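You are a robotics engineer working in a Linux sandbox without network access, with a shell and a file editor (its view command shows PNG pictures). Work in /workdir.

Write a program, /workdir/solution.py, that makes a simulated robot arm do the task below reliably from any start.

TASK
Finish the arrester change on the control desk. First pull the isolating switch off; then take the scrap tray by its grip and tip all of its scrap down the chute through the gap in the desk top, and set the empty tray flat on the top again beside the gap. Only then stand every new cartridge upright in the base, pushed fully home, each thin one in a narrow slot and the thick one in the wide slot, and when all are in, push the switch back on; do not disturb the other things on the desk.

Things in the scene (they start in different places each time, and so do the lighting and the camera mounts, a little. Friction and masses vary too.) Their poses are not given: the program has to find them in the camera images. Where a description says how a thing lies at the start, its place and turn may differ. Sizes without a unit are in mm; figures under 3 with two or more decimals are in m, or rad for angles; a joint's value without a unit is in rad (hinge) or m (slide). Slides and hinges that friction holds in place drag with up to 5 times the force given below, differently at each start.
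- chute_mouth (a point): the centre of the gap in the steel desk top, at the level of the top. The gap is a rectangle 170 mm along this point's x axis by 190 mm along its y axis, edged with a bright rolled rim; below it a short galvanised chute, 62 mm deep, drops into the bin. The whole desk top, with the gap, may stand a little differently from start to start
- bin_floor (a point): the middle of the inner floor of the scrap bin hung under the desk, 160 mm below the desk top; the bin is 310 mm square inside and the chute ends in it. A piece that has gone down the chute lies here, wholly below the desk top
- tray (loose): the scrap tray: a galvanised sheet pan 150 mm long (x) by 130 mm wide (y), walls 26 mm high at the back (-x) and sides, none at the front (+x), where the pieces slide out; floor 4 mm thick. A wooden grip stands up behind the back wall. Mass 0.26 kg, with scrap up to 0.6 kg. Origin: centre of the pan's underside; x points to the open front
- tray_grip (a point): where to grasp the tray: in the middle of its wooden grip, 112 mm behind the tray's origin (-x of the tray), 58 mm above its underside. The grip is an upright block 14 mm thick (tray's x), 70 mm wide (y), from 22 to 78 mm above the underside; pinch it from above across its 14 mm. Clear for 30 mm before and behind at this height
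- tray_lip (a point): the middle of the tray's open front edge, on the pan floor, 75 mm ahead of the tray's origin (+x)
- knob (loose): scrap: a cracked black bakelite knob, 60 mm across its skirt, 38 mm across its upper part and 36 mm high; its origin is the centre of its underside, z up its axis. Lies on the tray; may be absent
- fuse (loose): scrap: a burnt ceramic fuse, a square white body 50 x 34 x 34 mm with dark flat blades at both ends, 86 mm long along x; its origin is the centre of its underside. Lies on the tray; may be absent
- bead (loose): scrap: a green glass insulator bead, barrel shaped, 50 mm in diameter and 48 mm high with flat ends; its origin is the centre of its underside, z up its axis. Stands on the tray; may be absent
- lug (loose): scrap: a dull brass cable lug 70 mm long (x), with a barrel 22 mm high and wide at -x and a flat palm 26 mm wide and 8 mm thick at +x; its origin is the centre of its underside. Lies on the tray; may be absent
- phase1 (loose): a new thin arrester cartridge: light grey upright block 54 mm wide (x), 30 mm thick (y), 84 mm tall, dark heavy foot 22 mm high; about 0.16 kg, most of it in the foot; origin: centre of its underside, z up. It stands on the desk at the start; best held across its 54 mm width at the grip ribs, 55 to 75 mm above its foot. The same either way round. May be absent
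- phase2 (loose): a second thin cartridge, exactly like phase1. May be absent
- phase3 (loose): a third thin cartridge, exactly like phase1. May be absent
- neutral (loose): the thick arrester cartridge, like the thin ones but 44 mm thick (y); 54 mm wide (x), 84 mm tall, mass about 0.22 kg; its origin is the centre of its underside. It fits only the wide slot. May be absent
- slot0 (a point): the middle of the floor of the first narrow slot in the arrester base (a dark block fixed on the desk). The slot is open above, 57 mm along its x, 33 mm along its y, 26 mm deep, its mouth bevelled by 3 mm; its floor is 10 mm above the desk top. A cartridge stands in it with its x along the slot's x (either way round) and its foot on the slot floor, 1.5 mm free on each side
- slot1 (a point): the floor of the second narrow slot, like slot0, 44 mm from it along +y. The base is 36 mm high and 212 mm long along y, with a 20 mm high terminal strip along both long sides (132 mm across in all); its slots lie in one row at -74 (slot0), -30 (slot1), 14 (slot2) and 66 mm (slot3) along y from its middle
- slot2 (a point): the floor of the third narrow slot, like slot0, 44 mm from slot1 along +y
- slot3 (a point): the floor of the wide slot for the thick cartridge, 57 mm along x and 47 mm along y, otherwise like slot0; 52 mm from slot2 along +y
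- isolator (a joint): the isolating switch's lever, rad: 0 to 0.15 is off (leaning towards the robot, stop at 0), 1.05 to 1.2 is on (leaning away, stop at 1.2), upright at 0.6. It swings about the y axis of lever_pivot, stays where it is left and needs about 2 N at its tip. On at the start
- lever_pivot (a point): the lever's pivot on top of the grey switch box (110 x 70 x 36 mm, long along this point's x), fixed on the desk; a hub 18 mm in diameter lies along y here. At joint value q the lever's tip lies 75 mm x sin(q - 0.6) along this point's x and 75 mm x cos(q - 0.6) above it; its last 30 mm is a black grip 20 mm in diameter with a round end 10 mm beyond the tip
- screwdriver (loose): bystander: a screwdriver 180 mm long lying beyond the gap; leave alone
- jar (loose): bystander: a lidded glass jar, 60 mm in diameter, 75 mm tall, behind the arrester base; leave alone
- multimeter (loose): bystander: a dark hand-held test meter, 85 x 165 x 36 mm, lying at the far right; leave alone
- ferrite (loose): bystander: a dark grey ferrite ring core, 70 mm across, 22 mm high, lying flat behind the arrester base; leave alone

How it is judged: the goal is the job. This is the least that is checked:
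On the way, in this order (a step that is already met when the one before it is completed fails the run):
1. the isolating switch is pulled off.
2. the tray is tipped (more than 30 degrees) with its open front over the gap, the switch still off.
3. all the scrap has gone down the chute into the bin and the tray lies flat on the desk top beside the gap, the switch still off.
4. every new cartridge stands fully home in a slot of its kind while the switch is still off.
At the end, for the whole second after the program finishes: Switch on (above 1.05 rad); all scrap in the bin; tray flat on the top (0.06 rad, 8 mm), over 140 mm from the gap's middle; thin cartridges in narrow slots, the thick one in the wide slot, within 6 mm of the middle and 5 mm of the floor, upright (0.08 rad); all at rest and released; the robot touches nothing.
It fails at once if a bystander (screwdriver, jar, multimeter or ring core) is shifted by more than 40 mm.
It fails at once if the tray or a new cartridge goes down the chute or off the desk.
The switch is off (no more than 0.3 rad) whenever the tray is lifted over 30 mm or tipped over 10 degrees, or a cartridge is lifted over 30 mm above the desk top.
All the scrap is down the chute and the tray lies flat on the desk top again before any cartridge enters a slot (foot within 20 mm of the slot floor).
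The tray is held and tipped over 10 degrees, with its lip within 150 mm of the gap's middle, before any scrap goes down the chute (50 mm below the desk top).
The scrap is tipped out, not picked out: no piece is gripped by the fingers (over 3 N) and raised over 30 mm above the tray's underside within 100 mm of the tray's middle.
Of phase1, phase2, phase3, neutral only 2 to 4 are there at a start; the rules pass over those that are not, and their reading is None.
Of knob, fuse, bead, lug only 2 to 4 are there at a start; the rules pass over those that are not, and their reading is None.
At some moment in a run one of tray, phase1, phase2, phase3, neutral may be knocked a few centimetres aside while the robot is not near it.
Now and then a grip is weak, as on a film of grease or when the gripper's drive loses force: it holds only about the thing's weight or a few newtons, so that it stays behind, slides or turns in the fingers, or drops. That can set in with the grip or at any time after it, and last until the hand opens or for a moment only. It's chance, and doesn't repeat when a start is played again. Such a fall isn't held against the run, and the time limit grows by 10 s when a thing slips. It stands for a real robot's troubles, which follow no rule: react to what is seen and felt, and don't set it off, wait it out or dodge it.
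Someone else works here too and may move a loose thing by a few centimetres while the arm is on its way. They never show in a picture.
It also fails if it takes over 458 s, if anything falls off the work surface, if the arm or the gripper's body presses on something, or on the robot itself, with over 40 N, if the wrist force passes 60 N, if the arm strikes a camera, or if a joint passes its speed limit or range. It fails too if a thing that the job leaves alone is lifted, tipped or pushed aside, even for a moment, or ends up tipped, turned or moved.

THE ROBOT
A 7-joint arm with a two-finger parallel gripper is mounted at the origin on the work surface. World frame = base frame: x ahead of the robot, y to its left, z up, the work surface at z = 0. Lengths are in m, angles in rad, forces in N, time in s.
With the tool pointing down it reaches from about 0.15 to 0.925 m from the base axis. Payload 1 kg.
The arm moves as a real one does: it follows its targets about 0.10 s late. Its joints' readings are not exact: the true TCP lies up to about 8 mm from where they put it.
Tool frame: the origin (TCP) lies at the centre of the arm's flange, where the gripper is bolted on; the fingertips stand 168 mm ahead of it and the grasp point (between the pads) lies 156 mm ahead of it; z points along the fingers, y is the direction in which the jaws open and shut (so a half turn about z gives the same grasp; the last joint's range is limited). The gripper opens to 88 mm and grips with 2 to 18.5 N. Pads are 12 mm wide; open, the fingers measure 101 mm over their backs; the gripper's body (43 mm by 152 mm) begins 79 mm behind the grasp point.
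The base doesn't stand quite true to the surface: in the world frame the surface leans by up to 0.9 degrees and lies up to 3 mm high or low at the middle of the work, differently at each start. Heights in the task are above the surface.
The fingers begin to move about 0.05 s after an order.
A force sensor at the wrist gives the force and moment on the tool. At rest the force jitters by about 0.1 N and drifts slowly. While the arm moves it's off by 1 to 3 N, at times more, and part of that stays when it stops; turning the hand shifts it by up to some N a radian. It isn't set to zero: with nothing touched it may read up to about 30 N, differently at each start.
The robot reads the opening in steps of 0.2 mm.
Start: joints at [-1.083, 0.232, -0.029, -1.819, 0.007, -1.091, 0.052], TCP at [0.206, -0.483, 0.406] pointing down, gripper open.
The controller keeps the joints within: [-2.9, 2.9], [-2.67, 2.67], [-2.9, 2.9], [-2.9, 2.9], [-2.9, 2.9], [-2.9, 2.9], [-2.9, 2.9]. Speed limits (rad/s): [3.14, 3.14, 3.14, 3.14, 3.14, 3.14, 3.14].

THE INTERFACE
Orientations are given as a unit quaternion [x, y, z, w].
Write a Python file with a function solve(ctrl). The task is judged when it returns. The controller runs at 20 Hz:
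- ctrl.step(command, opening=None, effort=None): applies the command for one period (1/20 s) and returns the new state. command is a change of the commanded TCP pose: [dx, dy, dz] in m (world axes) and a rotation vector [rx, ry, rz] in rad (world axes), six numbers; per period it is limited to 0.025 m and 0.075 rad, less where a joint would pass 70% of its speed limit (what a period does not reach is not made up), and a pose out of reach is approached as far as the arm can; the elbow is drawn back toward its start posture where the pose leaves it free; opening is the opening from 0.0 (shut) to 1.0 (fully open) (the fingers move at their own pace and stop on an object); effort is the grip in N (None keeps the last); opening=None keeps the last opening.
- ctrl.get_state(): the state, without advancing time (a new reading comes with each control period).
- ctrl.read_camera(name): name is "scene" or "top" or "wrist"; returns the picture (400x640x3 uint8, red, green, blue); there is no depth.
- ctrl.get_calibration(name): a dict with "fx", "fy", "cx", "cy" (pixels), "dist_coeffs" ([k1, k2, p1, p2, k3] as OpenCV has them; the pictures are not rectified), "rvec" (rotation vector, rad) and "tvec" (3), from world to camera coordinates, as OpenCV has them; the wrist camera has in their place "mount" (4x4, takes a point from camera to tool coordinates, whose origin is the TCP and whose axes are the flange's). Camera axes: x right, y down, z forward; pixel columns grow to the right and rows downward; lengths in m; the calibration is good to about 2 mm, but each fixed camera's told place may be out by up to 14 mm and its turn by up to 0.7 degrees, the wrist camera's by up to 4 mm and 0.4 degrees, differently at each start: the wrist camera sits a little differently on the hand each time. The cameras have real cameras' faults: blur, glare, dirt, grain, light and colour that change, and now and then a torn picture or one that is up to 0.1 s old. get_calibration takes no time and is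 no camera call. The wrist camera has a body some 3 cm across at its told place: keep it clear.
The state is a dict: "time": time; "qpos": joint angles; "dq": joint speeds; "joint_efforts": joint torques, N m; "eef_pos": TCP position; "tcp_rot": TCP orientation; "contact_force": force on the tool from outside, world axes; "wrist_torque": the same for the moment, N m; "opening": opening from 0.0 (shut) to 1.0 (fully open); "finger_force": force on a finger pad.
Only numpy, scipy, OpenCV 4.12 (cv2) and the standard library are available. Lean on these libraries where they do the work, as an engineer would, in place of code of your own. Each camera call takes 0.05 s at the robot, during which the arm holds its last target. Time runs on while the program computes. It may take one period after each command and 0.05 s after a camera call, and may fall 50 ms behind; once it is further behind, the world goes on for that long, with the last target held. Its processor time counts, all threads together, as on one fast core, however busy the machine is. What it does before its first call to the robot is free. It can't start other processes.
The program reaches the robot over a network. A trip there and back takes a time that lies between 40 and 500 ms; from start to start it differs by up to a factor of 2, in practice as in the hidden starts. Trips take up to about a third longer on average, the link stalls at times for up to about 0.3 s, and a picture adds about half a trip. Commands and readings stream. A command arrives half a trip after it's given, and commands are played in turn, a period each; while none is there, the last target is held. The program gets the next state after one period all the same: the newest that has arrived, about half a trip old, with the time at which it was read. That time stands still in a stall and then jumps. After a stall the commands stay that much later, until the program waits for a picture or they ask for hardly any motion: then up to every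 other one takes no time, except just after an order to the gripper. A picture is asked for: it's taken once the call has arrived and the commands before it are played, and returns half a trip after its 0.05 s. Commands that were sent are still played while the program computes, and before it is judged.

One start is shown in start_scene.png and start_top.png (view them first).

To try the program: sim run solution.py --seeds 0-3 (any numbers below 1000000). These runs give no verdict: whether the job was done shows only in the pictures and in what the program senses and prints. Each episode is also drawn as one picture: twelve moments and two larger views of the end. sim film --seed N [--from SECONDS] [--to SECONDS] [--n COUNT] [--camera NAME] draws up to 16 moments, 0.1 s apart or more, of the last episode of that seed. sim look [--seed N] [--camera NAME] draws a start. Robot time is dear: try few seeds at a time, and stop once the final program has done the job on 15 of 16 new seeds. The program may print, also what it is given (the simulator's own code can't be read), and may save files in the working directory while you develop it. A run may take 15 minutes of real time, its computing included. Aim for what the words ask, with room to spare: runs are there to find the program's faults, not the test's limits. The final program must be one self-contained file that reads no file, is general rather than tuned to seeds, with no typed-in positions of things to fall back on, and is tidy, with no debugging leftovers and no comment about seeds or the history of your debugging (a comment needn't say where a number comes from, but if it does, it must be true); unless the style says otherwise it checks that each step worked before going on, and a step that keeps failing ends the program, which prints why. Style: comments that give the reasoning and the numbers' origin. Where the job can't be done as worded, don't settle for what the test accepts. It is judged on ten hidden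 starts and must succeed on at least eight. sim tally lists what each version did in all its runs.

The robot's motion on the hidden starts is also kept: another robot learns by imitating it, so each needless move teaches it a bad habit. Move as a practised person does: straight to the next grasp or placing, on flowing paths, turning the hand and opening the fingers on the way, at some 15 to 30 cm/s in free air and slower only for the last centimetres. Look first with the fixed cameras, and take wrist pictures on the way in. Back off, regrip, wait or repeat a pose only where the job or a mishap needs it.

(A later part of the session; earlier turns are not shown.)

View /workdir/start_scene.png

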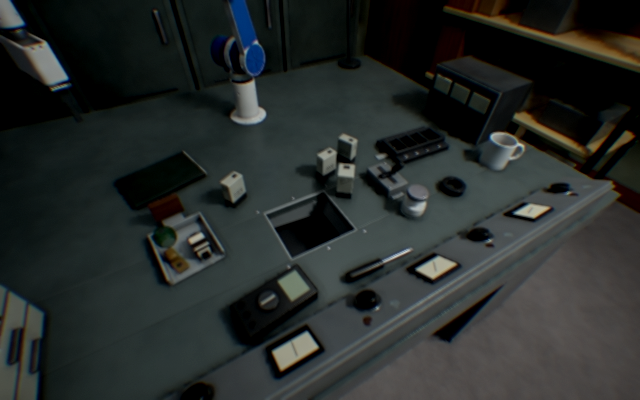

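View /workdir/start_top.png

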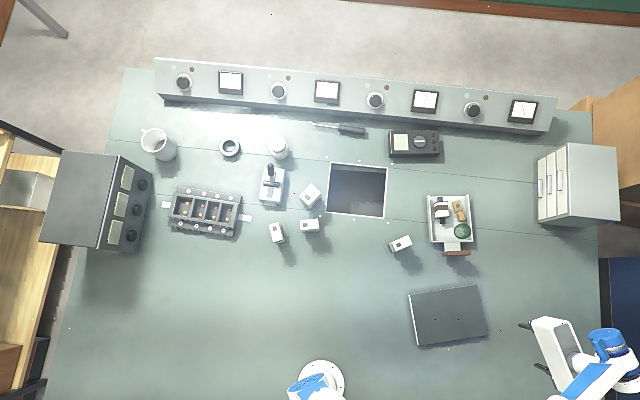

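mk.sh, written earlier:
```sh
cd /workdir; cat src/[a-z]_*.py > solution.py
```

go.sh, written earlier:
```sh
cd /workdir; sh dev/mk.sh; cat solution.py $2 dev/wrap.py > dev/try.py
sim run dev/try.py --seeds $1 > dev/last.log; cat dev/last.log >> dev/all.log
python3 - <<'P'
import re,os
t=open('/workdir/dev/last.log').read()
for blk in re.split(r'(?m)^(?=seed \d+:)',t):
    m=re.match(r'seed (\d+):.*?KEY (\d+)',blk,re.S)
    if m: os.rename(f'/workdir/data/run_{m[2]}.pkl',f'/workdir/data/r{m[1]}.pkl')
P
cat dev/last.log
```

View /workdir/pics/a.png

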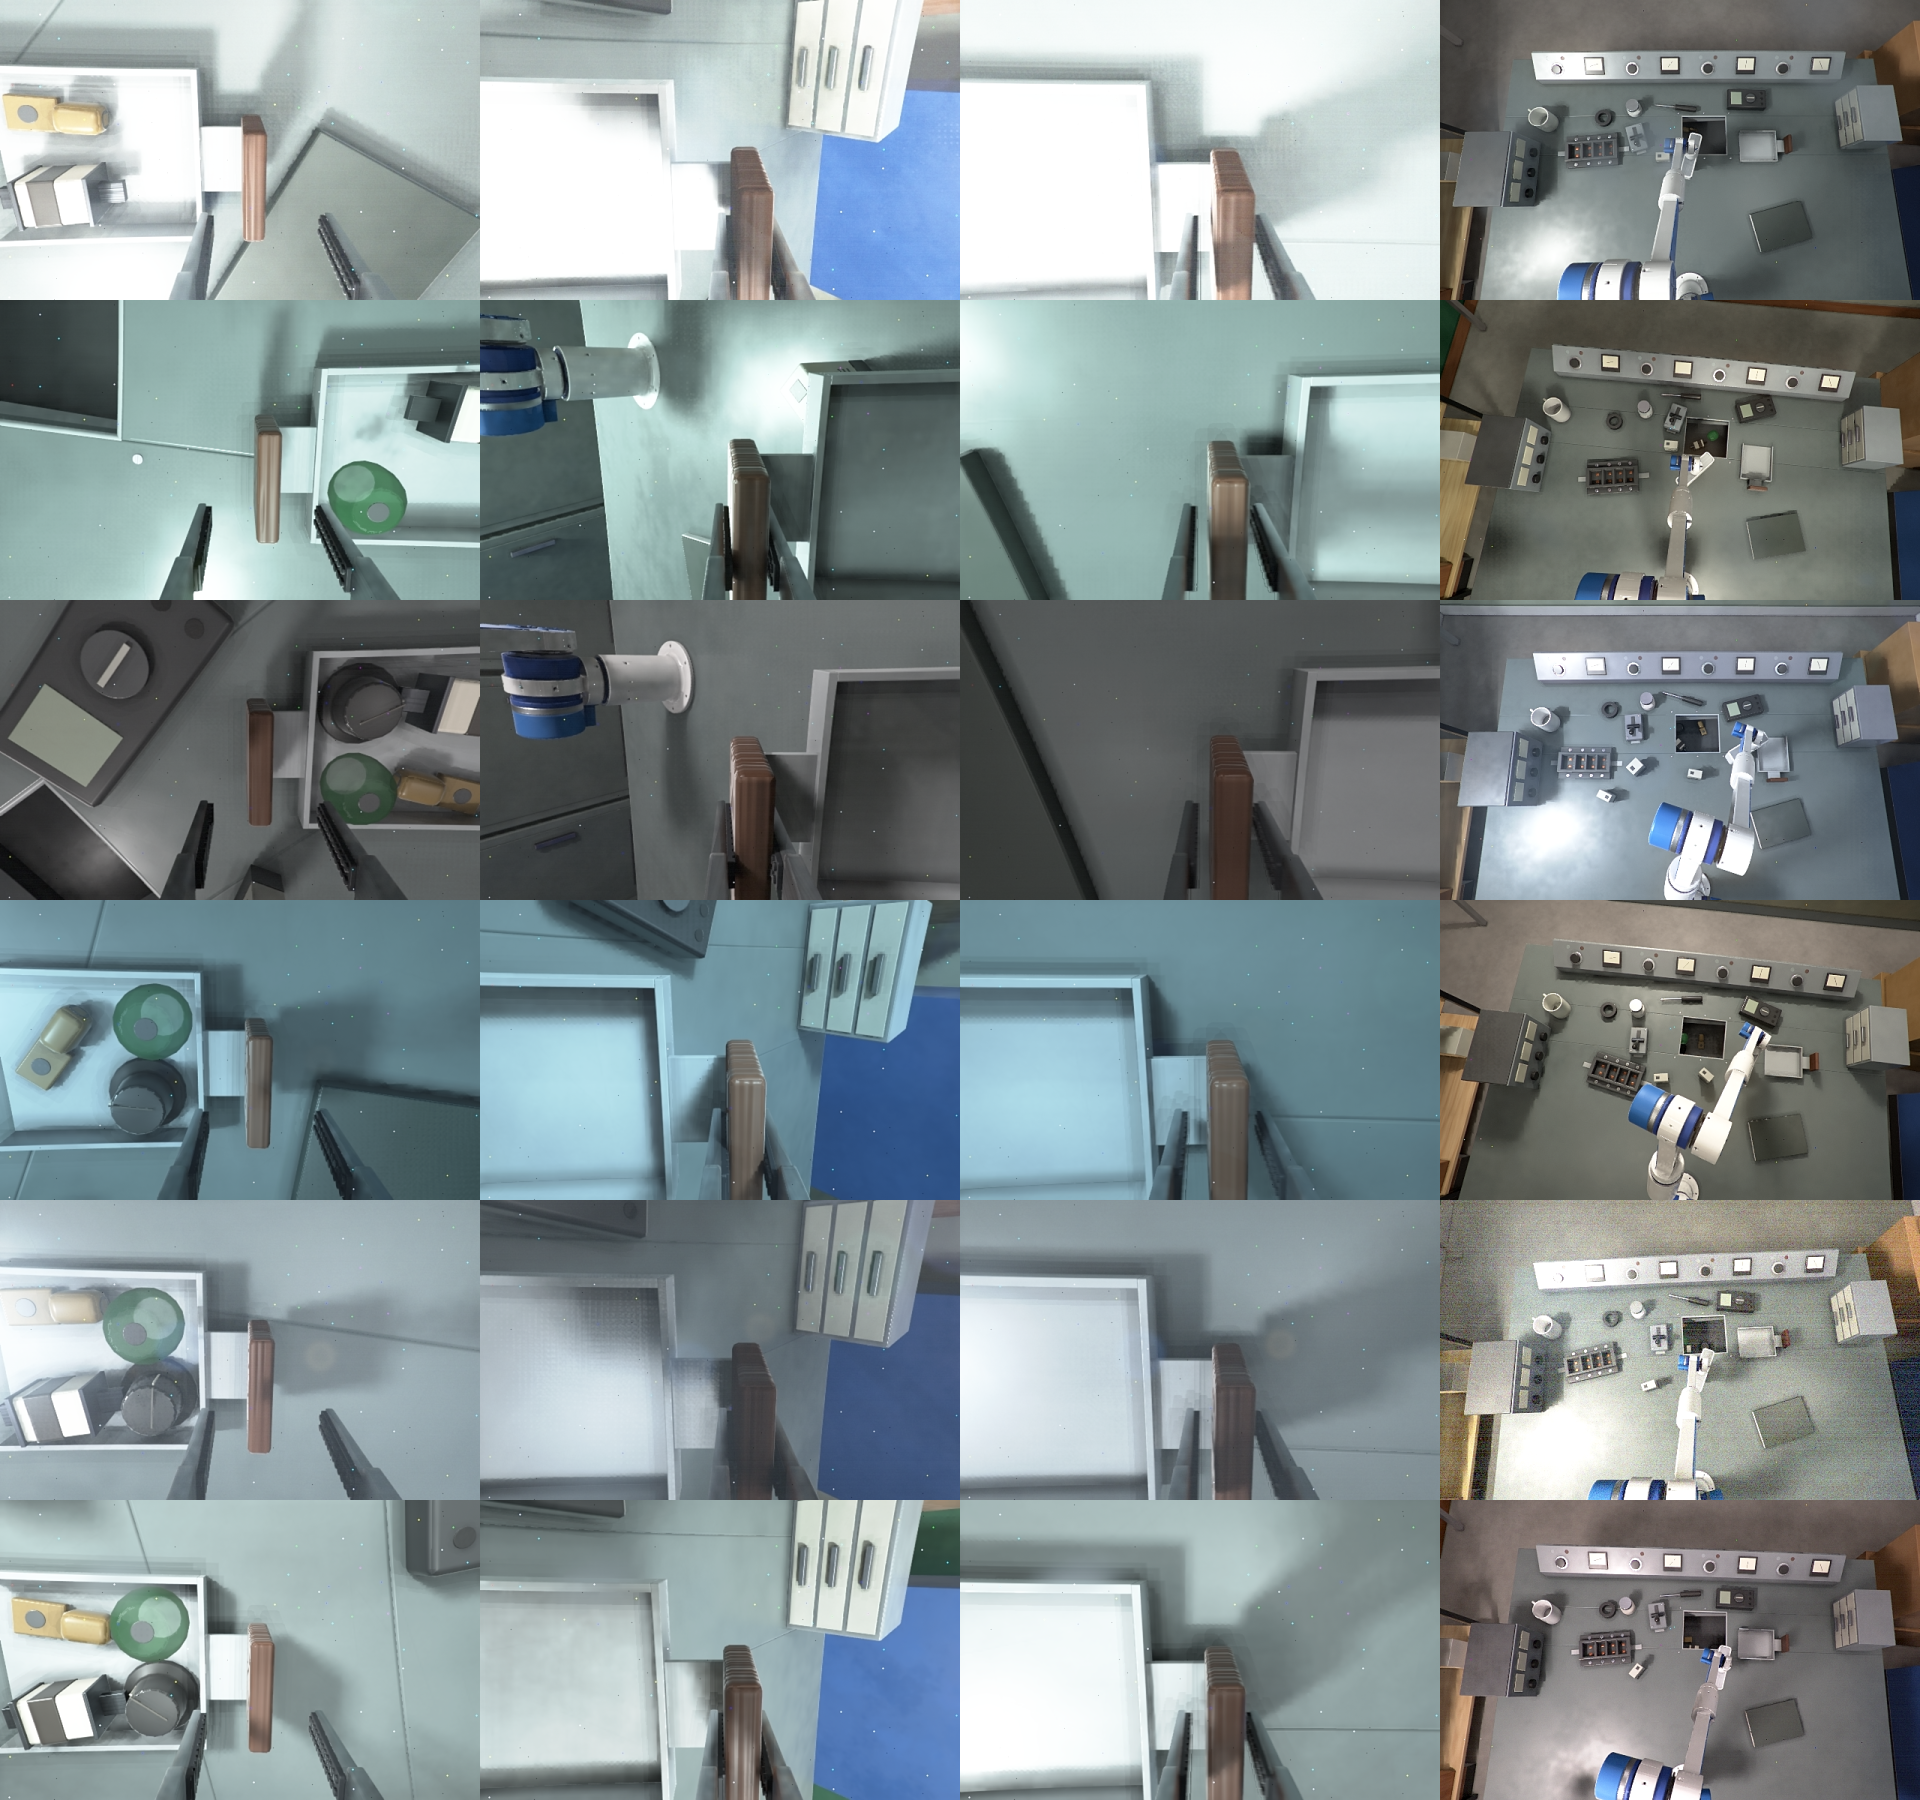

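```bash
cd /workdir/dev; cat > bare.py <<'E'
from off import *
import re
num=lambda l:[float(x) for x in re.findall(r'-?\d+\.\d*',l[l.index('['):])]
def clutter(view,T):
    pts=apply(T,np.array([(x,y,4) for x in range(-55,66,2) for y in range(-44,45,2)])*MM)
    pts=pts[~view.hidden(pts,[(T,b) for b in TRAY.blocks[1:]])]
    px=view.project(pts).astype(np.float32)[None]
    g=[np.linalg.norm(cv2.remap(s,px,None,cv2.INTER_LINEAR)[0],axis=1) for s,n in view.slopes]
    return len(pts),[np.percentile(x,[90,97]).round(3) for x in g],[round(n,3) for s,n in view.slopes]
for s in sys.argv[1:]:
    r=run(s); L=r['log']
    l=[l for l in L if ' tray ' in l][1]; i=int(l.split()[1][1:]); T=P(*num(l)[:6])
    v,a=wview(r,i); print(s,'full',clutter(v,refine(v,TRAY,T,STANDING).pose))
    l=[l for l in L if ' down ' in l][0]; j=int(l.split()[1][1:]); T=P(*num(l)[:6])
    v,a=wview(r,j); G=inv(T)@a.hand; print('   down',clutter(v,T))
    v,a=wview(r,j-1); m=refine(v,TRAY,a.hand@inv(G),ANYHOW*0.5); print('   pour',clutter(v,m.pose),round(m.score,2),show(inv(m.pose)@a.hand))
E
python3 bare.py 0 1 2 4 5 6 7 8 9 10
```

```text
0 full (2745, [array([0.177, 0.323]), array([0.049, 0.126])], [0.042, 0.014])
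   down (1996, [array([0.033, 0.053]), array([0., 0.])], [0.035, 0.014])
   pour (2058, [array([0.042, 0.059]), array([0.   , 0.008])], [0.036, 0.014]) 0.5 [-110.4    0.6   48.7] [-90.2   0.7   0.1]
1 full (2468, [array([0.081, 0.224]), array([0.022, 0.049])], [0.02, 0.014])
Traceback (most recent call last):
  File "/workdir/dev/bare.py", line 15, in <module>
    v,a=wview(r,j); G=inv(T)@a.hand; print('   down',clutter(v,T))
                                                     ~~~~~~~^^^^^
  File "/workdir/dev/bare.py", line 8, in clutter
    g=[np.linalg.norm(cv2.remap(s,px,None,cv2.INTER_LINEAR)[0],axis=1) for s,n in view.slopes]
                      ~~~~~~~~~^^^^^^^^^^^^^^^^^^^^^^^^^^^^
cv2.error: OpenCV(4.12.0) /io/opencv/modules/imgproc/src/imgwarp.cpp:1703: error: (-215:Assertion failed) !_map1.empty() in function 'remap'
```

```bash
cd /workdir/dev; python3 bare.py 4 5 6 7 8 9 10
```

```text
4 full (2417, [array([0.141, 0.497]), array([0.022, 0.046])], [0.027, 0.014])
   down (1545, [array([0.03 , 0.131]), array([0.009, 0.029])], [0.023, 0.014])
   pour (1563, [array([0.015, 0.055]), array([0.003, 0.021])], [0.036, 0.014]) 0.43 [-111.8    4.    47.6] [89.2  1.  -0.3]
5 full (2581, [array([0.142, 0.314]), array([0.023, 0.044])], [0.031, 0.014])
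   down (1524, [array([0.024, 0.08 ]), array([0.003, 0.004])], [0.014, 0.014])
   pour (1468, [array([0.016, 0.084]), array([0.004, 0.005])], [0.021, 0.014]) 0.63 [-112.9   -3.7   45.1] [90.   0.5 -0.2]
6 full (2745, [array([0.151, 0.291]), array([0.033, 0.072])], [0.037, 0.015])
   down (2027, [array([0.035, 0.139]), array([0.012, 0.033])], [0.035, 0.015])
   pour (2037, [array([0.06 , 0.121]), array([0.016, 0.038])], [0.049, 0.022]) 0.78 [-110.3    0.6   48.6] [-90.2  -0.7  -0.4]
7 full (2745, [array([0.107, 0.204]), array([0.039, 0.063])], [0.021, 0.014])
   down (2027, [array([0.011, 0.096]), array([0.007, 0.03 ])], [0.014, 0.014])
   pour (2068, [array([0.048, 0.11 ]), array([0.021, 0.033])], [0.02, 0.014]) 0.86 [-112.7    0.6   55.6] [-90.3   0.   -0.7]
8 full (2745, [array([0.166, 0.334]), array([0.034, 0.082])], [0.034, 0.014])
   down (1990, [array([0.022, 0.048]), array([0.006, 0.011])], [0.028, 0.014])
   pour (1997, [array([0.018, 0.039]), array([0.004, 0.009])], [0.031, 0.014]) 0.67 [-112.7    0.7   45.1] [-90.3  -1.1   0.8]
9 full (2745, [array([0.124, 0.258]), array([0.023, 0.043])], [0.023, 0.014])
   down (2005, [array([0.018, 0.039]), array([0.006, 0.011])], [0.02, 0.014])
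   pour (2055, [array([0.029, 0.053]), array([0.005, 0.012])], [0.024, 0.014]) 0.63 [-110.5    0.6   48.4] [-90.    1.1   0.2]
10 full (2745, [array([0.206, 0.438]), array([0.045, 0.129])], [0.03, 0.014])
   down (2020, [array([0.034, 0.053]), array([0.01 , 0.014])], [0.02, 0.014])
   pour (1988, [array([0.019, 0.132]), array([0.006, 0.02 ])], [0.025, 0.014]) 0.85 [-113.7   -0.6   48.3] [-90.3  -1.1   0. ]
```

```bash
cd /workdir/dev; cat > bare.py <<'E'
from off import *
import re
num=lambda l:[float(x) for x in re.findall(r'-?\d+\.\d*',l[l.index('['):])]
W=[block(-112,0,22,86,30,90),block(-72,0,0,30,16,130),block(0,-62,0,30,150,14),block(0,62,0,30,150,14)]
cells=[]
def clutter(view,T):
    pts=apply(T,np.array([(x,y,4) for x in range(-55,66,2) for y in range(-44,45,2)])*MM)
    pts=pts[~view.hidden(pts,[(T,b) for b in W])]
    px=view.project(pts).astype(np.float32)[None]
    g=[np.linalg.norm(cv2.remap(s,px,None,cv2.INTER_LINEAR)[0],axis=1) for s,n in view.slopes]
    im=view.picture.copy(); thr=max(0.08,2.5*view.slopes[0][1])
    for q,e in zip(px[0],g[0]): cv2.circle(im,tuple(q.astype(int)),1,(255,0,0) if e>thr else (0,200,0),-1)
    cells.append(im)
    return len(pts),(g[0]>thr).sum(),(g[1]>0.04).sum(),[round(n,3) for s,n in view.slopes]
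for s in sys.argv[1:]:
    r=run(s); L=r['log']
    l=[l for l in L if ' tray ' in l][1]; i=int(l.split()[1][1:]); T=P(*num(l)[:6])
    v,a=wview(r,i); print(s,'full',clutter(v,refine(v,TRAY,T,STANDING).pose))
    l=[l for l in L if ' down ' in l][0]; j=int(l.split()[1][1:]); T=P(*num(l)[:6])
    v,a=wview(r,j); G=inv(T)@a.hand; print('   down',clutter(v,T))
    v,a=wview(r,j-1); m=refine(v,TRAY,a.hand@inv(G),np.array([.05,.01,.01,.002,.004,.006])); print('   pour',clutter(v,m.pose),round(m.score,2),show(inv(m.pose)@a.hand))
save('a',cv2.resize(tile(cells,6),None,fx=.5,fy=.5,interpolation=cv2.INTER_AREA))
E
python3 bare.py 0 4 5 6 7 8 9 10
```

View /workdir/pics/a.png

```text
0 full (2745, 510, 324, [0.042, 0.014])
   down (1996, 52, 0, [0.035, 0.014])
   pour (2056, 53, 0, [0.036, 0.014]) 0.51 [-110.5    0.6   48.6] [-90.1   0.6   0.1]
4 full (2417, 382, 108, [0.027, 0.014])
   down (1506, 51, 39, [0.023, 0.014])
   pour (1521, 45, 32, [0.036, 0.014]) 0.46 [-112.     1.6   48.5] [89.8 -0.4 -0.2]
5 full (2581, 495, 98, [0.031, 0.014])
   down (1483, 46, 0, [0.014, 0.014])
   pour (1421, 44, 0, [0.021, 0.014]) 0.63 [-113.    -3.7   45.4] [90.   0.6 -0.1]
6 full (2745, 489, 209, [0.037, 0.015])
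   down (2027, 116, 46, [0.035, 0.015])
   pour (2036, 59, 52, [0.049, 0.022]) 0.78 [-110.4    0.6   48.9] [-90.2  -0.6  -0.5]
7 full (2745, 396, 259, [0.021, 0.014])
   down (2027, 83, 51, [0.014, 0.014])
   pour (2070, 90, 46, [0.02, 0.014]) 0.86 [-112.6    0.7   55.2] [-90.4  -0.   -0.6]
8 full (2745, 697, 227, [0.034, 0.014])
   down (1990, 51, 26, [0.028, 0.014])
   pour (1992, 49, 7, [0.031, 0.014]) 0.69 [-112.9    0.2   47. ] [-90.1  -0.6   0.2]
9 full (2745, 449, 94, [0.023, 0.014])
   down (2005, 52, 31, [0.02, 0.014])
   pour (2077, 49, 29, [0.024, 0.014]) 0.58 [-110.8    0.3   49.5] [-89.9   1.3   0.4]
10 full (2745, 723, 318, [0.03, 0.014])
   down (2020, 53, 10, [0.02, 0.014])
   pour (1964, 96, 29, [0.025, 0.014]) 0.82 [-113.4   -0.6   48.3] [-90.3  -1.1  -0.6]
```

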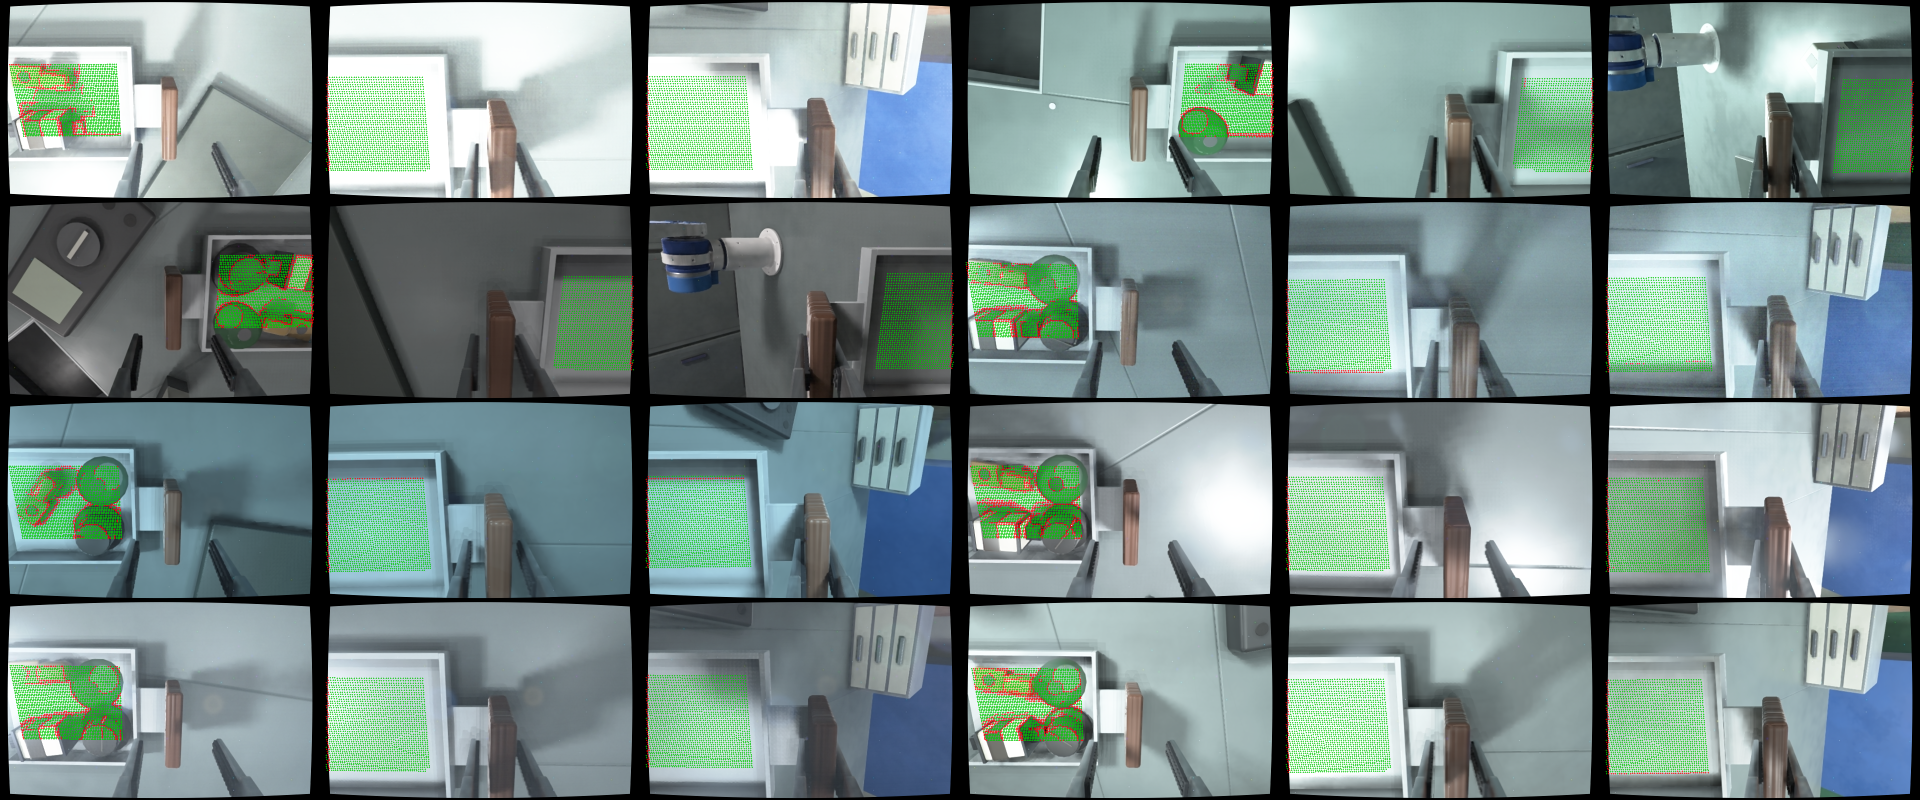

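```bash
cd /workdir; python3 - <<'E'
import re
def sub(f,a,b,n=1):
    t=open(f).read(); assert t.count(a)>=1,(f,a); 
    if n==1: assert t.count(a)==1,(f,a,t.count(a))
    open(f,'w').write(t.replace(a,b))
def between(f,a,b,new):
    t=open(f).read(); i=t.index(a); j=t.index(b,i); open(f,'w').write(t[:i]+new+t[j:])
V='src/c_vision.py'
between(V,'class View:','        red, green, blue','''class Lens:
    """What it takes to undistort a camera's pictures."""

    def __init__(self, c):
        self.K = np.array([[c["fx"], 0, c["cx"]], [0, c["fy"], c["cy"]], [0, 0, 1]])
        self.map = cv2.initUndistortRectifyMap(self.K, np.asarray(c["dist_coeffs"], float), None, self.K,
                                               PICTURE_SIZE, cv2.CV_32FC2)[0]
        inside = np.all((self.map > 0) & (self.map < np.subtract(PICTURE_SIZE, 1)), axis=2)
        self.usable = ndimage.binary_erosion(inside, iterations=6)


class View:
    """One picture, undistorted, and the camera's pose when it was taken."""

    def __init__(self, picture, lens, camera_pose):
        self.K, self.usable, self.camera = lens.K, lens.usable, camera_pose
        self.blocked = []             # (pose, box) of things that hide what lies behind them
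        self.picture = cv2.remap(picture, lens.map, None, cv2.INTER_LINEAR, borderMode=cv2.BORDER_REPLICATE)
''')
sub(V,'Match = namedtuple("Match", "pose score")\n','PICTURE_SIZE = (640, 400)\n\nMatch = namedtuple("Match", "pose score")\n')
between(V,'        u, v = self.project(points).T','        for T, box in [*self','''        u, v = np.clip(self.project(points), 0, np.subtract(PICTURE_SIZE, 1)).astype(int).T
        hidden = ~self.usable[v, u]
''')
A='src/d_arm.py'
between(A,'        self.calibration = {','        self.state = ctrl','''        top, wrist = ctrl.get_calibration("top"), ctrl.get_calibration("wrist")
        self.top_lens, self.top_camera = Lens(top), inv(rigid(top["rvec"], top["tvec"]))
        self.wrist_lens, self.wrist_camera = Lens(wrist), inv(FLANGE_TO_HAND) @ wrist["mount"]
''')
sub(A,'self.calibration["wrist"], self.hand','self.wrist_lens, self.hand')
sub(A,'self.calibration["top"], self.top','self.top_lens, self.top')
sub(A,'''    def send(self, stance):''','''    @property
    def lag(self):
        """How far the commanded stance is from the reported one: joint friction leaves up to 1 mm."""
        return self.stance - stance_of(self.hand, self.stance[3])

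    def send(self, stance):''')
between(A,'        actual = stance_of(self.hand','    def picture','''        if np.any(np.abs(self.lag) > (0.004,) * 3 + (0.02,) * 3):
            log("CATCH UP", np.round(self.lag, 3))
            self.stance = self.stance - self.lag

''')
sub('src/f_paths.py','''    upwards = min(speed, 0.18)
    return [(arched[0], upwards)] + [(s, speed) for s in arched[1:]] + [(stances[-1], upwards)]''','''    return [(arched[0], NEAR)] + [(s, speed) for s in arched[1:]] + [(stances[-1], NEAR)]''')
E
grep -n "Lens\|calibration" src/*.py | head -20
```

```text
src/c_vision.py:19:class Lens:
src/d_arm.py:71:        top, wrist = ctrl.get_calibration("top"), ctrl.get_calibration("wrist")
src/d_arm.py:72:        self.top_lens, self.top_camera = Lens(top), inv(rigid(top["rvec"], top["tvec"]))
src/d_arm.py:73:        self.wrist_lens, self.wrist_camera = Lens(wrist), inv(FLANGE_TO_HAND) @ wrist["mount"]
```

```bash
cd /workdir/dev; sh mk.sh 2>/dev/null || (cd ..; sh dev/mk.sh); python3 - <<'E'
t=open('mom.py').read()
t=t.replace("M=np.array([st['wrist_torque']@h","M0=np.mean([st['wrist_torque'] for st in S[:1]],0); F0=S[0]['contact_force']; M=np.array([(st['wrist_torque']-M0)@h").replace("F=np.array([st['contact_force']@h","F=np.array([(st['contact_force']-F0)@h").replace("    M-=M[:8].mean(0); F-=F[:8].mean(0)\n","")
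open('mom2.py','w').write(t)
E
python3 mom2.py 0 4 5 6 7 8 9 10 2
```

View /workdir/pics/a.png

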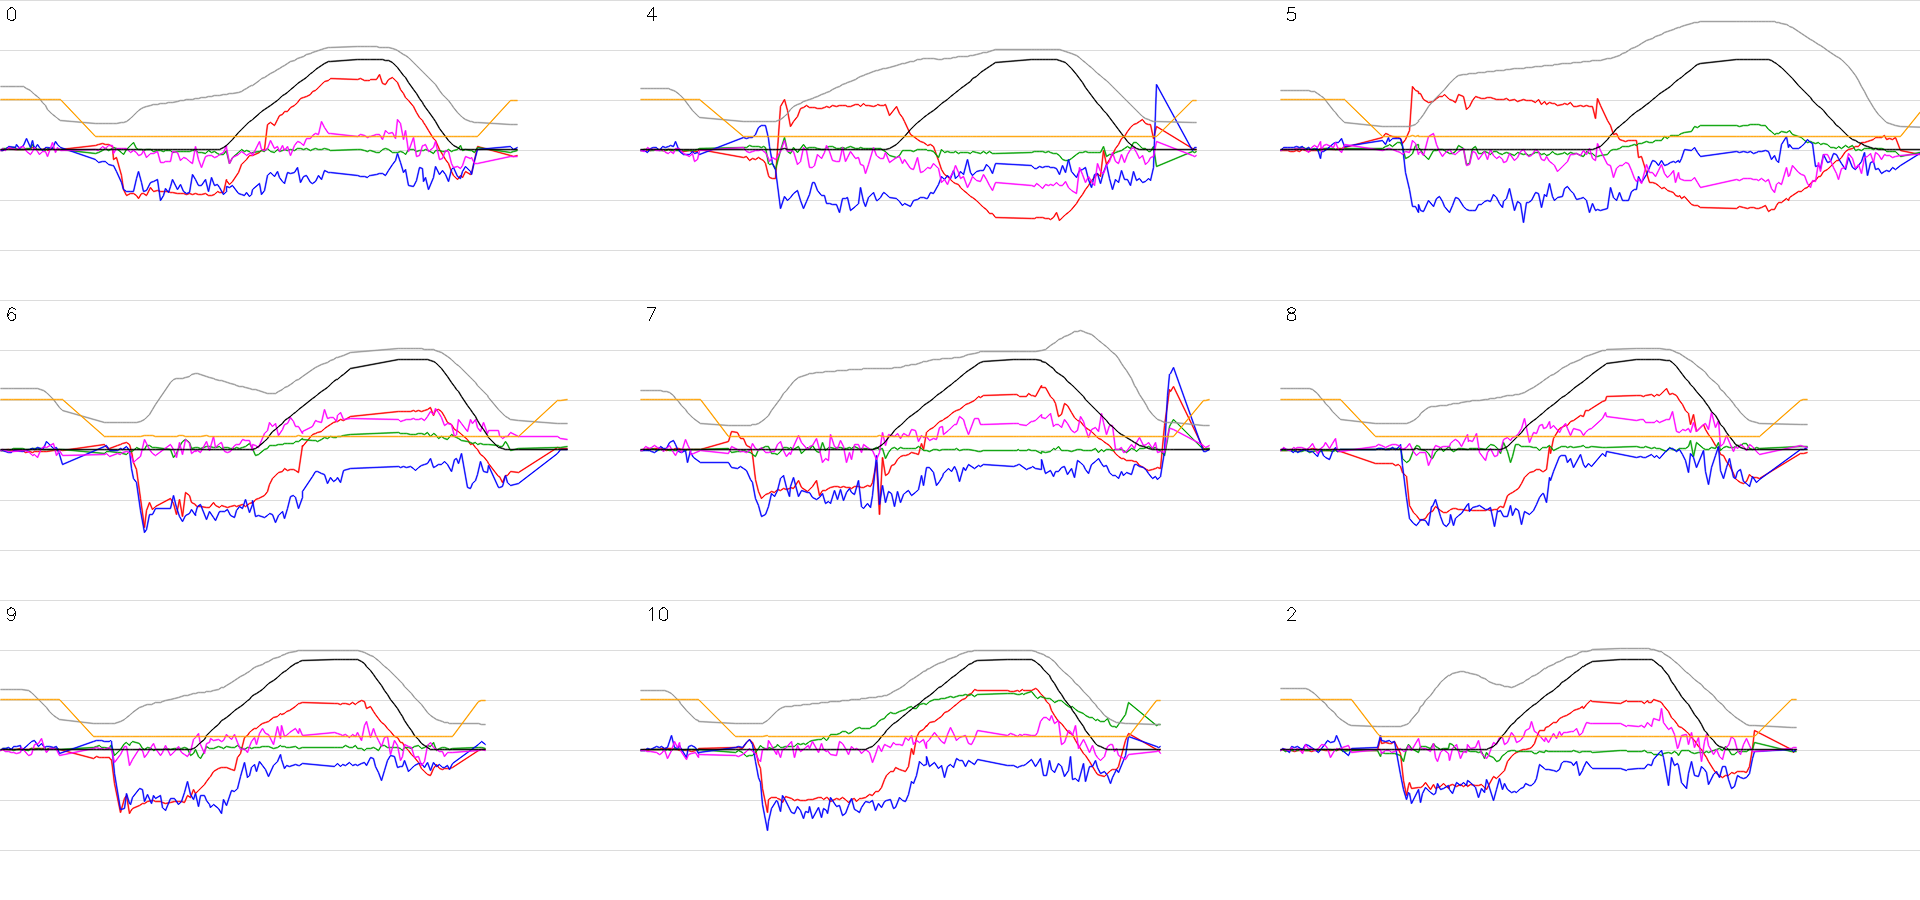

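```bash
cd /workdir; cat > dev/ed.py <<'E'
def sub(f,a,b):
    f='/workdir/src/'+f; t=open(f).read(); assert t.count(a)==1,(f,a,t.count(a)); open(f,'w').write(t.replace(a,b))
def between(f,a,b,new):
    f='/workdir/src/'+f; t=open(f).read(); assert t.count(a)==1,(f,a,t.count(a)); i=t.index(a); j=t.index(b,i); open(f,'w').write(t[:i]+new+t[j:])
V,A,D,F,J='c_vision.py','d_arm.py','e_desk.py','f_paths.py','g_job.py'
E
python3 - <<'E'
import sys; sys.path.insert(0,'dev')
from ed import *
sub(A,'''    @property
    def lag(self):''','''    @property
    def moment(self):
        return np.array(self.state["wrist_torque"])

    @property
    def lag(self):''')
# ---- tray
between(J,'TRAY_LIFT = 0.03','TIP_ANGLE','''TRAY_LIFT = 0.045                     # the pads just clear the grip, so a tray that stays behind is neither dragged nor dropped
''')
sub(J,'''        self.poured = False
        self.dropped''','''        self.tare = None              # the wrist's force and moment with the hand empty
        self.poured = False
        self.dropped''')
sub(J,'''        desk.tray = match.pose
        at = stance_of(desk.tray @ self.grasp, yaw)''','''        desk.tray, self.tare = match.pose, (arm.force, arm.moment)
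        at = stance_of(desk.tray @ self.grasp, yaw)''')
between(J,'    def carry(self, path):','        arm, desk = self.arm, self.desk\n        self.dropped','''    def load_alarm(self):
        """A greasy grip shows only in the load. Lifted and level, a tray with scrap pulls with at
        least 3.5 N and 0.35 N m; the sensor drifts, so both must be missing for 0.2 s."""
        arm, missing = self.arm, [False]

        def alarm():
            tray = arm.hand @ inv(self.grasp)
            missing.append(not self.poured and tray[2, 3] > self.desk.tray[2, 3] + 0.02 and lean_of(tray) < 0.1
                           and self.tare[0][2] - arm.force[2] < 2.5 and (arm.moment - self.tare[1]) @ tray[:3, 1] < 0.15)
            return all(missing[-4:])

        return alarm

    def carry(self, path):
        loose, unloaded = self.grip_alarm(GRIP_THICKNESS), self.load_alarm()
        if self.arm.follow(path, lambda: loose() or unloaded()):
            return
''')
between(J,'        view = arm.look(4)\n        self.poured','    def way_down','''        for _ in range(3):
            view = arm.look(4)
            if self.is_bare(view, self.in_hand(view)):
                self.poured = True
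                return
            print("pouring: scrap is still on the tray")
            self.carry([(tipped[-4], FREE), (tipped[-1], FREE)] * 2)
        raise Failure("scrap does not slide off the tray")

    def in_hand(self, view):
        """The tray's pose. If it has slid or swung between the pads, the grasp is corrected."""
        hand = self.arm.hand
        starts = [hand @ rigid(swing * Y) @ pose(z=-slide) @ inv(self.grasp)
                  for swing in np.arange(-6, 7) * 0.05 for slide in np.arange(7) * 0.006]
        starts.sort(key=lambda T: view.score(TRAY, T, 4))
        planned, *others = [refine(view, TRAY, T, np.array([0.04, 0.01, 0.01, 0.002, 0.004, 0.005]))
                            for T in [hand @ inv(self.grasp)] + starts[-2:]]
        match = best_of(others) if best_of(others).score > max(0.55, planned.score + 0.1) else planned
        grasp = inv(match.pose) @ hand
        log("tray in hand", round(planned.score, 2), round(match.score, 2), show(grasp))
        if match.score > 0.55 and (grasp[2, 3] > TRAY_GRASP_HEIGHT + 0.004 or lean_of(grasp) > 0.05):
            self.grasp = grasp
        return match.pose

    def is_bare(self, view, tray):
        """Counts points on a 2 mm grid over the pan's floor that lie on an edge; a piece makes over a hundred."""
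        floor = apply(tray, MM * np.array(list(itertools.product(range(-54, 66, 2), range(-38, 39, 2), [4]))))
        floor = floor[~view.hidden(floor)]
        if len(floor) < 500:
            return False
        slope, noise = view.slopes[GREY]
        slope = cv2.remap(slope, view.project(floor).astype(np.float32)[None], None, cv2.INTER_LINEAR)[0]
        log("bare?", np.sum(np.linalg.norm(slope, axis=1) > max(0.08, 2.5 * noise)))
        return np.sum(np.linalg.norm(slope, axis=1) > max(0.08, 2.5 * noise)) < 70

''')
sub(J,'for y in np.arange(-0.42, -0.2, 0.02)]','for y in np.arange(-0.41, -0.24, 0.02)]')
sub(J,'''level with its near half, is free of the desk's other things.''','''level with its near half, is free of the desk's other things.
        # At 250 mm from the gap the tray is still more than 140 mm from it after a knock.''')
# ---- cartridges
between(J,'SEATING_EFFORT = 14','\n\nclass CartridgeWork','''FOOT_HOVER = 46 * MM                  # above the slot's floor; from here one picture shows both the foot and the slot
# Where to aim from the slot's middle: the middle as felt by touching the slot's walls, and a
# hair towards the robot, as the arm drifts outwards under load and slides off that rim by itself.
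AIM = np.array([-0.4, 0.2, 0]) * MM
''')
between(J,'''        """Stops with the foot 22 mm''','            if arm.follow(path, self.grip_alarm(WIDTH))','''        """The last 20 mm are straight down: a sideways stop leaves the arm swaying by a millimetre."""
        arm, desk = self.arm, self.desk
        while True:
            goal = upright(desk.slot_pose(self.slot_for(cartridge))[:3, 3] + (FOOT_HOVER - held[2, 3]) * Z,
                           self.yaw_at_slot(cartridge, arm.stance[3])[1])
            # 50 mm straight up takes the fingers off a cartridge that stays behind without toppling it.
            rise = max(0.0, 0.05 - (cartridge.pose[2, 3] - desk.height))
            path = route(desk, line_past_gap(desk, arm.stance, raised(goal, 0.02)),
                         apply(held, underside(cartridge.box)), cartridge, rise) + [(goal, 0.1)]
''')
between(J,'    def insert(self, cartridge, held):','    def clear_spots','''    def insert(self, cartridge, held):
        arm, desk = self.arm, self.desk
        slot, aim = self.slot_for(cartridge), AIM.copy()
        for _ in range(7):
            view = arm.look(4)
            self.check_still_held(cartridge)
            arm.catch_up()
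            held = self.in_hand(view, cartridge, held)
            if lean_of(held) > 0.25 or not 0.045 < -held[2, 3] < 0.085:
                self.put_down(cartridge, held)
                raise Mishap("a cartridge has shifted too far in the fingers")
            view.blocked += [(c.pose, c.box + np.outer((-1, 1), (MM, MM, MM))) for c in desk.cartridges]
            match = find_near(view, BASE, desk.base, 0.02, 0.04, 0.002, np.array([0.006, 0.006, 0.03, 0.01, 0.01, 0.004]))
            log("base", round(match.score, 2), show(match.pose), np.round((match.pose - desk.base)[:3, 3] * 1e3, 1))
            if match.score < 0.45:
                continue
            desk.base = match.pose
            half_turns = round((yaw_of(cartridge.pose) - yaw_of(desk.base)) / np.pi)
            home = desk.slot_pose(slot) @ pose(*aim, half_turns * np.pi)
            at = stance_of(home @ inv(held), arm.stance[3]) + arm.lag
            if np.linalg.norm((at - arm.stance)[4:]) > 0.045:       # it has swung: straighten it, then measure afresh
                arm.follow([(raised(at, FOOT_HOVER), 0.08)])
                continue
            at[4:] = arm.stance[4:]                                 # a lesser lean is mostly measuring error
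            at[:3] += home[:3, 3] - (stance_pose(at - arm.lag) @ held)[:3, 3]
            touch = self.enter(at, held)
            if touch is not None:
                print("seating: the cartridge caught on the slot's rim")
                touch = touch @ desk.base[:3, :3] / (WIDTH, cartridge.thickness * MM, np.inf)
                side = np.abs(touch).argmax()
                aim[side] -= 1.3 * MM * np.sign(touch[side])        # about the play on each side
            elif self.push_home(cartridge, at, held, slot):
                return
            arm.follow([(raised(at, FOOT_HOVER), 0.1)])
        raise Failure("a cartridge does not go into its slot")

    def enter(self, at, held):
        """Lowers the foot 6 mm into the slot's mouth and feels whether it went in. The bevel hardly guides,
        and pressing on would swing the cartridge in the pads. Returns None, or where the foot caught."""
        arm = self.arm
        force, moment, foot = arm.force, arm.moment, (stance_pose(at - arm.lag) @ held)[2, 3]
        arm.follow([(raised(at, 0.036), 0.08), (raised(at, 0.029), 0.05), (raised(at, 0.0195), CONTACT)])
        for _ in range(16):                                         # the readings are up to 0.8 s late
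            push = arm.force - force
            if push[2] < 4 and (arm.hand @ held)[2, 3] < foot + 0.022:
                return None
            arm.hold(1)
        log("caught", np.round(push, 1), round(((arm.hand @ held)[2, 3] - foot) * 1e3, 1))
        lever = (arm.hand @ held)[:3, 3] - arm.state["eef_pos"]
        return np.cross(Z, arm.moment - moment - np.cross(lever, push)) / max(push[2], 1)

    def push_home(self, cartridge, at, held, slot):
        """Presses 1.5 mm past the floor, checks in a picture that the cartridge is home, and lets go."""
        arm, desk = self.arm, self.desk
        arm.follow([(raised(at, 0.005), 0.06), (raised(at, -0.0015), CONTACT)], self.press_alarm(10))
        view = arm.look(1)
        self.check_still_held(cartridge)
        view.blocked += [(desk.base, b) for b in BASE.blocks] + [(c.pose, c.box) for c in desk.cartridges if c.slot is not None]
        match = refine(view, CARTRIDGE[cartridge.thickness], arm.hand @ held, np.array([0.01, 0.004, 0.005, 0.002, 0.002, 0.003]))
        log("seated", round(match.score, 2), show(inv(desk.slot_pose(slot)) @ match.pose), np.round(np.degrees(at[4:]), 1))
        if match.score < 0.5 or not self.is_home(match.pose, slot):
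            print("seating: the cartridge is not home")
            return False
        cartridge.pose, cartridge.slot = desk.slot_pose(slot), slot
        arm.jaws(0.074)
        arm.hold(2)
        return True

''')
E
sh dev/go.sh 0,4,11,12 | grep -v -e 'top:' -e 'wrist:' -e '#0 '
```

```text
seed 0: ran (50.31 s, 1.24 s of it while the program computed)
  peaks (forces smoothed over 0.04 s; joint_speed as a share of its limit): {'wrist_N': 20.65, 'joint_speed': 0.51}
  printed:
      1.4 #1 fingers 0.94 [ 0.2  2.1 -2. ] [-0. -0. -0.]
      5.6 #2 switch 0.83 [598.9 210.9   9.3] [16.   0.1  0. ] [-10.9  -6.    9.3]
      5.6 #2 lever 1.07 0.76 3.5
      8.7 #3 lever -0.015 0.75 1.9
     12.3 #4 tray 0.72 [ 442.3 -317.     4.9] [43.4 -0.1  0.1] [ 4.7  2.2 -4.4]
     18.4 #6 tray in hand 0.58 0.58 [-112.6   -2.1   53.2] [-90.    1.3   0.2]
     18.4 #6 bare? 0
     21.1 #7 down 0.74 [ 560.2 -320.6    4.3] [89.2  0.1 -0.3]
     29.3 #10 held 0.89 [ -1.2   0.4 -62.7] [90.  -0.1  0.9] 53.7
     29.3 #10 base 0.86 [549.  397.8  11.2] [3.7 0.  0.2] [ 1.2 -0.6  1.9]
     31.8 #11 seated 0.93 [0.5 0.4 1.2] [-0.  -0.3  1. ] [0. 0.]
     39.4 #14 held 0.8 [  1.4   0.6 -62.5] [90.  -0.1  0.1] 53.7
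     39.4 #14 base 0.87 [548.3 394.6  11.7] [ 3.7 -0.1  0.1] [-0.6 -3.2  0.5]
     41.9 #15 seated 0.69 [0.4 0.8 0.4] [-180.    -0.     0.1] [0. 0.]
     44.4 #16 switch 0.81 [597.9 212.    9.7] [16. -0.  0.] [-1.   1.1  0.4]
     44.4 #16 lever 0.005 0.73 2.5
     47.7 #17 lever 1.2 0.57 3.3
    Done.
    KEY 1799222192076094
seed 4: ran (50.74 s, 1.21 s of it while the program computed)
  peaks (forces smoothed over 0.04 s; joint_speed as a share of its limit): {'wrist_N': 16.49, 'joint_speed': 0.45}
  printed:
      1.4 #1 fingers 0.96 [-2.4  1.   1.4] [-0. -0. -0.]
      5.7 #2 switch 0.87 [692.   87.3   3.7] [-14.9  -0.   -0. ] [ 9.7 -2.7  3.7]
      5.7 #2 lever 1.15 0.88 0.2
      9.0 #3 lever 0.08 0.68 1.6
     11.8 #4 tray 0.98 [ 553.7 -369.4    7.8] [-83.   -0.1  -0.1] [ 0.6 -5.7  4.1]
     18.4 #6 tray in hand 0.74 0.74 [-112.3    0.5   51.7] [89.7  0.   0.1]
     18.4 #6 bare? 0
     21.2 #7 down 0.92 [ 527.  -301.3    7.2] [-1.4 -0.2 -0.1]
     28.5 #10 held 0.87 [  0.    0.5 -60.9] [90.1  0.   0.8] 53.7
     28.5 #10 base 0.82 [414.5 322.    7.1] [ 9.  -0.1  0. ] [-2.3 -1.7  3.4]
     31.2 #11 seated 0.87 [0.5 0.8 1.2] [-180.     0.1    0.9] [0. 0.]
     39.2 #14 held 0.86 [  1.    0.6 -60.1] [90.1 -0.   0.5] 53.7
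     39.2 #14 base 0.77 [414.9 321.9   6.8] [ 8.9 -0.1 -0.1] [ 0.3 -0.1 -0.2]
     41.9 #15 seated 0.9 [0.5 1.  1.4] [-180.    -0.     0.4] [0. 0.]
     44.6 #16 switch 0.86 [695.3  85.2   6.5] [-14.9  -0.   -0. ] [ 3.3 -2.1  2.8]
     44.6 #16 lever 0.065 0.88 0.9
     47.9 #17 lever 1.16 0.69 1.3
    Done.
    KEY 1799222197332676
seed 11: ran (54.52 s, 1.29 s of it while the program computed)
  peaks (forces smoothed over 0.04 s; joint_speed as a share of its limit): {'wrist_N': 18.24, 'joint_speed': 0.48}; upsets: ['neutral knocked at 25.6 s']
  printed:
      1.2 #1 fingers 0.94 [ 1.6  2.  -0.3] [ 0. -0. -0.]
      5.4 #2 switch 0.88 [605.3 208.2   0.4] [-19.5  -0.1  -0. ] [17.4 -3.1  0.4]
      5.4 #2 lever 1.13 0.95 0.9
      8.6 #3 lever 0.065 0.7 3.4
     12.1 #4 tray 0.98 [ 478.2 -392.1    3.7] [-39.   -0.2   0. ] [-5.3 -0.7  3.3]
     19.4 #6 tray in hand 0.76 0.76 [-111.8   -0.3   50.9] [-90.1  -0.3   0. ]
     19.4 #6 bare? 1
     22.1 #7 down 0.93 [ 549.8 -304.1    1.6] [90.2  0.1 -0.1]
     29.7 #10 held 0.87 [  0.6   0.2 -62.6] [90.   0.1  0.1] 54.0
     29.7 #10 base 0.8 [438.8 318.8  -0.5] [-10.4  -0.    0. ] [ 1.7  1.7 -0.9]
     31.6 #10 caught [-2.7 -1.8 19.2] 24.9
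    seating: the cartridge caught on the slot's rim
     33.0 #11 held 0.87 [  0.4   0.1 -62.7] [90.   0.2  0.2] 54.0
     33.0 #11 base 0.8 [438.5 318.5  -0.4] [-10.5  -0.    0. ] [-0.3 -0.3  0.2]
     35.6 #12 seated 0.9 [-0.4 -0.8 -0.2] [-180.     0.2    0.4] [0. 0.]
     43.4 #15 held 0.91 [  1.8   0.1 -60.3] [90.   0.   0.2] 53.7
     43.4 #15 base 0.78 [437.6 321.2  -0.5] [-10.2  -0.    0.1] [-0.9  2.7 -0.1]
     46.1 #16 seated 0.93 [1.  1.1 0.6] [ 0.  -0.1  0.2] [0. 0.]
     48.7 #17 switch 0.85 [604.9 207.9  -0.1] [-19.3  -0.   -0. ] [-0.4 -0.2 -0.5]
     48.7 #17 lever 0.08 0.77 1.2
     51.9 #18 lever 1.18 0.8 3.8
    Done.
    KEY 1799222199578551
seed 12: ran (62.05 s, 1.47 s of it while the program computed)
  peaks (forces smoothed over 0.04 s; joint_speed as a share of its limit): {'wrist_N': 25.38, 'joint_speed': 0.45}; upsets: ['tray knocked at 31.6 s']
  printed:
      1.5 #1 fingers 0.87 [-2.6  0.6 -3.3] [-0. -0. -0.]
      6.0 #2 switch 0.88 [550.3 238.1   4.5] [ 4.5 -0.1 -0. ] [ 0.5 -8.8  4.5]
      6.0 #2 lever 1.135 0.93 1.6
      9.3 #3 lever 0.025 0.72 0.4
     13.1 #4 tray 0.96 [ 495.5 -385.9    9.5] [-161.3    0.1    0.1] [ 0.2 -4.   5. ]
     16.1 #5 TRAY ALARM [ 496.1 -386.6   80.2] [-161.3    0.1    0.2] 0.4 0.0
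    emptying the tray: the grip on the tray gave way
     17.8 #6 tray 0.96 [ 495.5 -385.6   10.1] [-161.5    0.1    0.1] [-0.7  0.9  5.6]
     25.5 #8 tray in hand 0.71 0.71 [-112.7   -0.4   51.3] [-89.9  -0.6   0.1]
     25.5 #8 bare? 0
     29.5 #9 down 0.93 [ 546.8 -395.5    7.7] [89.1  0.3 -0.3]
     37.1 #11 CARTRIDGE ALARM [464.2 296.5 192.1] [-75.   -0.    0.2] 53.7 18.499683737754822
     37.9 #12 held 0.89 [  1.2   0.5 -66.8] [-90.   -0.    0.5] 53.7
     39.4 #13 held 0.89 [  1.7   0.4 -67.1] [-90.   -0.    0.9] 53.7
     39.4 #13 base 0.98 [469.7 402.4   3.8] [ 5.1 -0.1  0.1] [ 0.4  0.5 -0.7]
     42.2 #14 seated 0.99 [0.5 0.4 1. ] [180.    0.    1.1] [0. 0.]
     50.0 #17 held 0.87 [ -0.9   0.6 -63.6] [90.  -0.2  0.3] 53.7
     50.0 #17 base 0.96 [470.2 402.2   4.1] [ 5.1 -0.1 -0. ] [ 0.4 -0.2  0.3]
     52.9 #18 seated 0.99 [0.4 0.2 0.4] [ 0.  -0.3  0.3] [0. 0.]
     55.7 #19 switch 0.84 [549.1 237.2   4.3] [ 4.4 -0.  -0. ] [-1.2 -0.8 -0.2]
     55.7 #19 lever 0.055 0.71 0.8
     59.2 #20 lever 1.19 0.89 1.6
    Done.
    KEY 1799222219774649
seed 0 drawn, picture: /workdir/pics/film_46_0.png
seed 4 drawn, picture: /workdir/pics/film_46_4.png
seed 11 drawn, picture: /workdir/pics/film_46_11.png
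seed 12 drawn, picture: /workdir/pics/film_46_12.png
4 run
```

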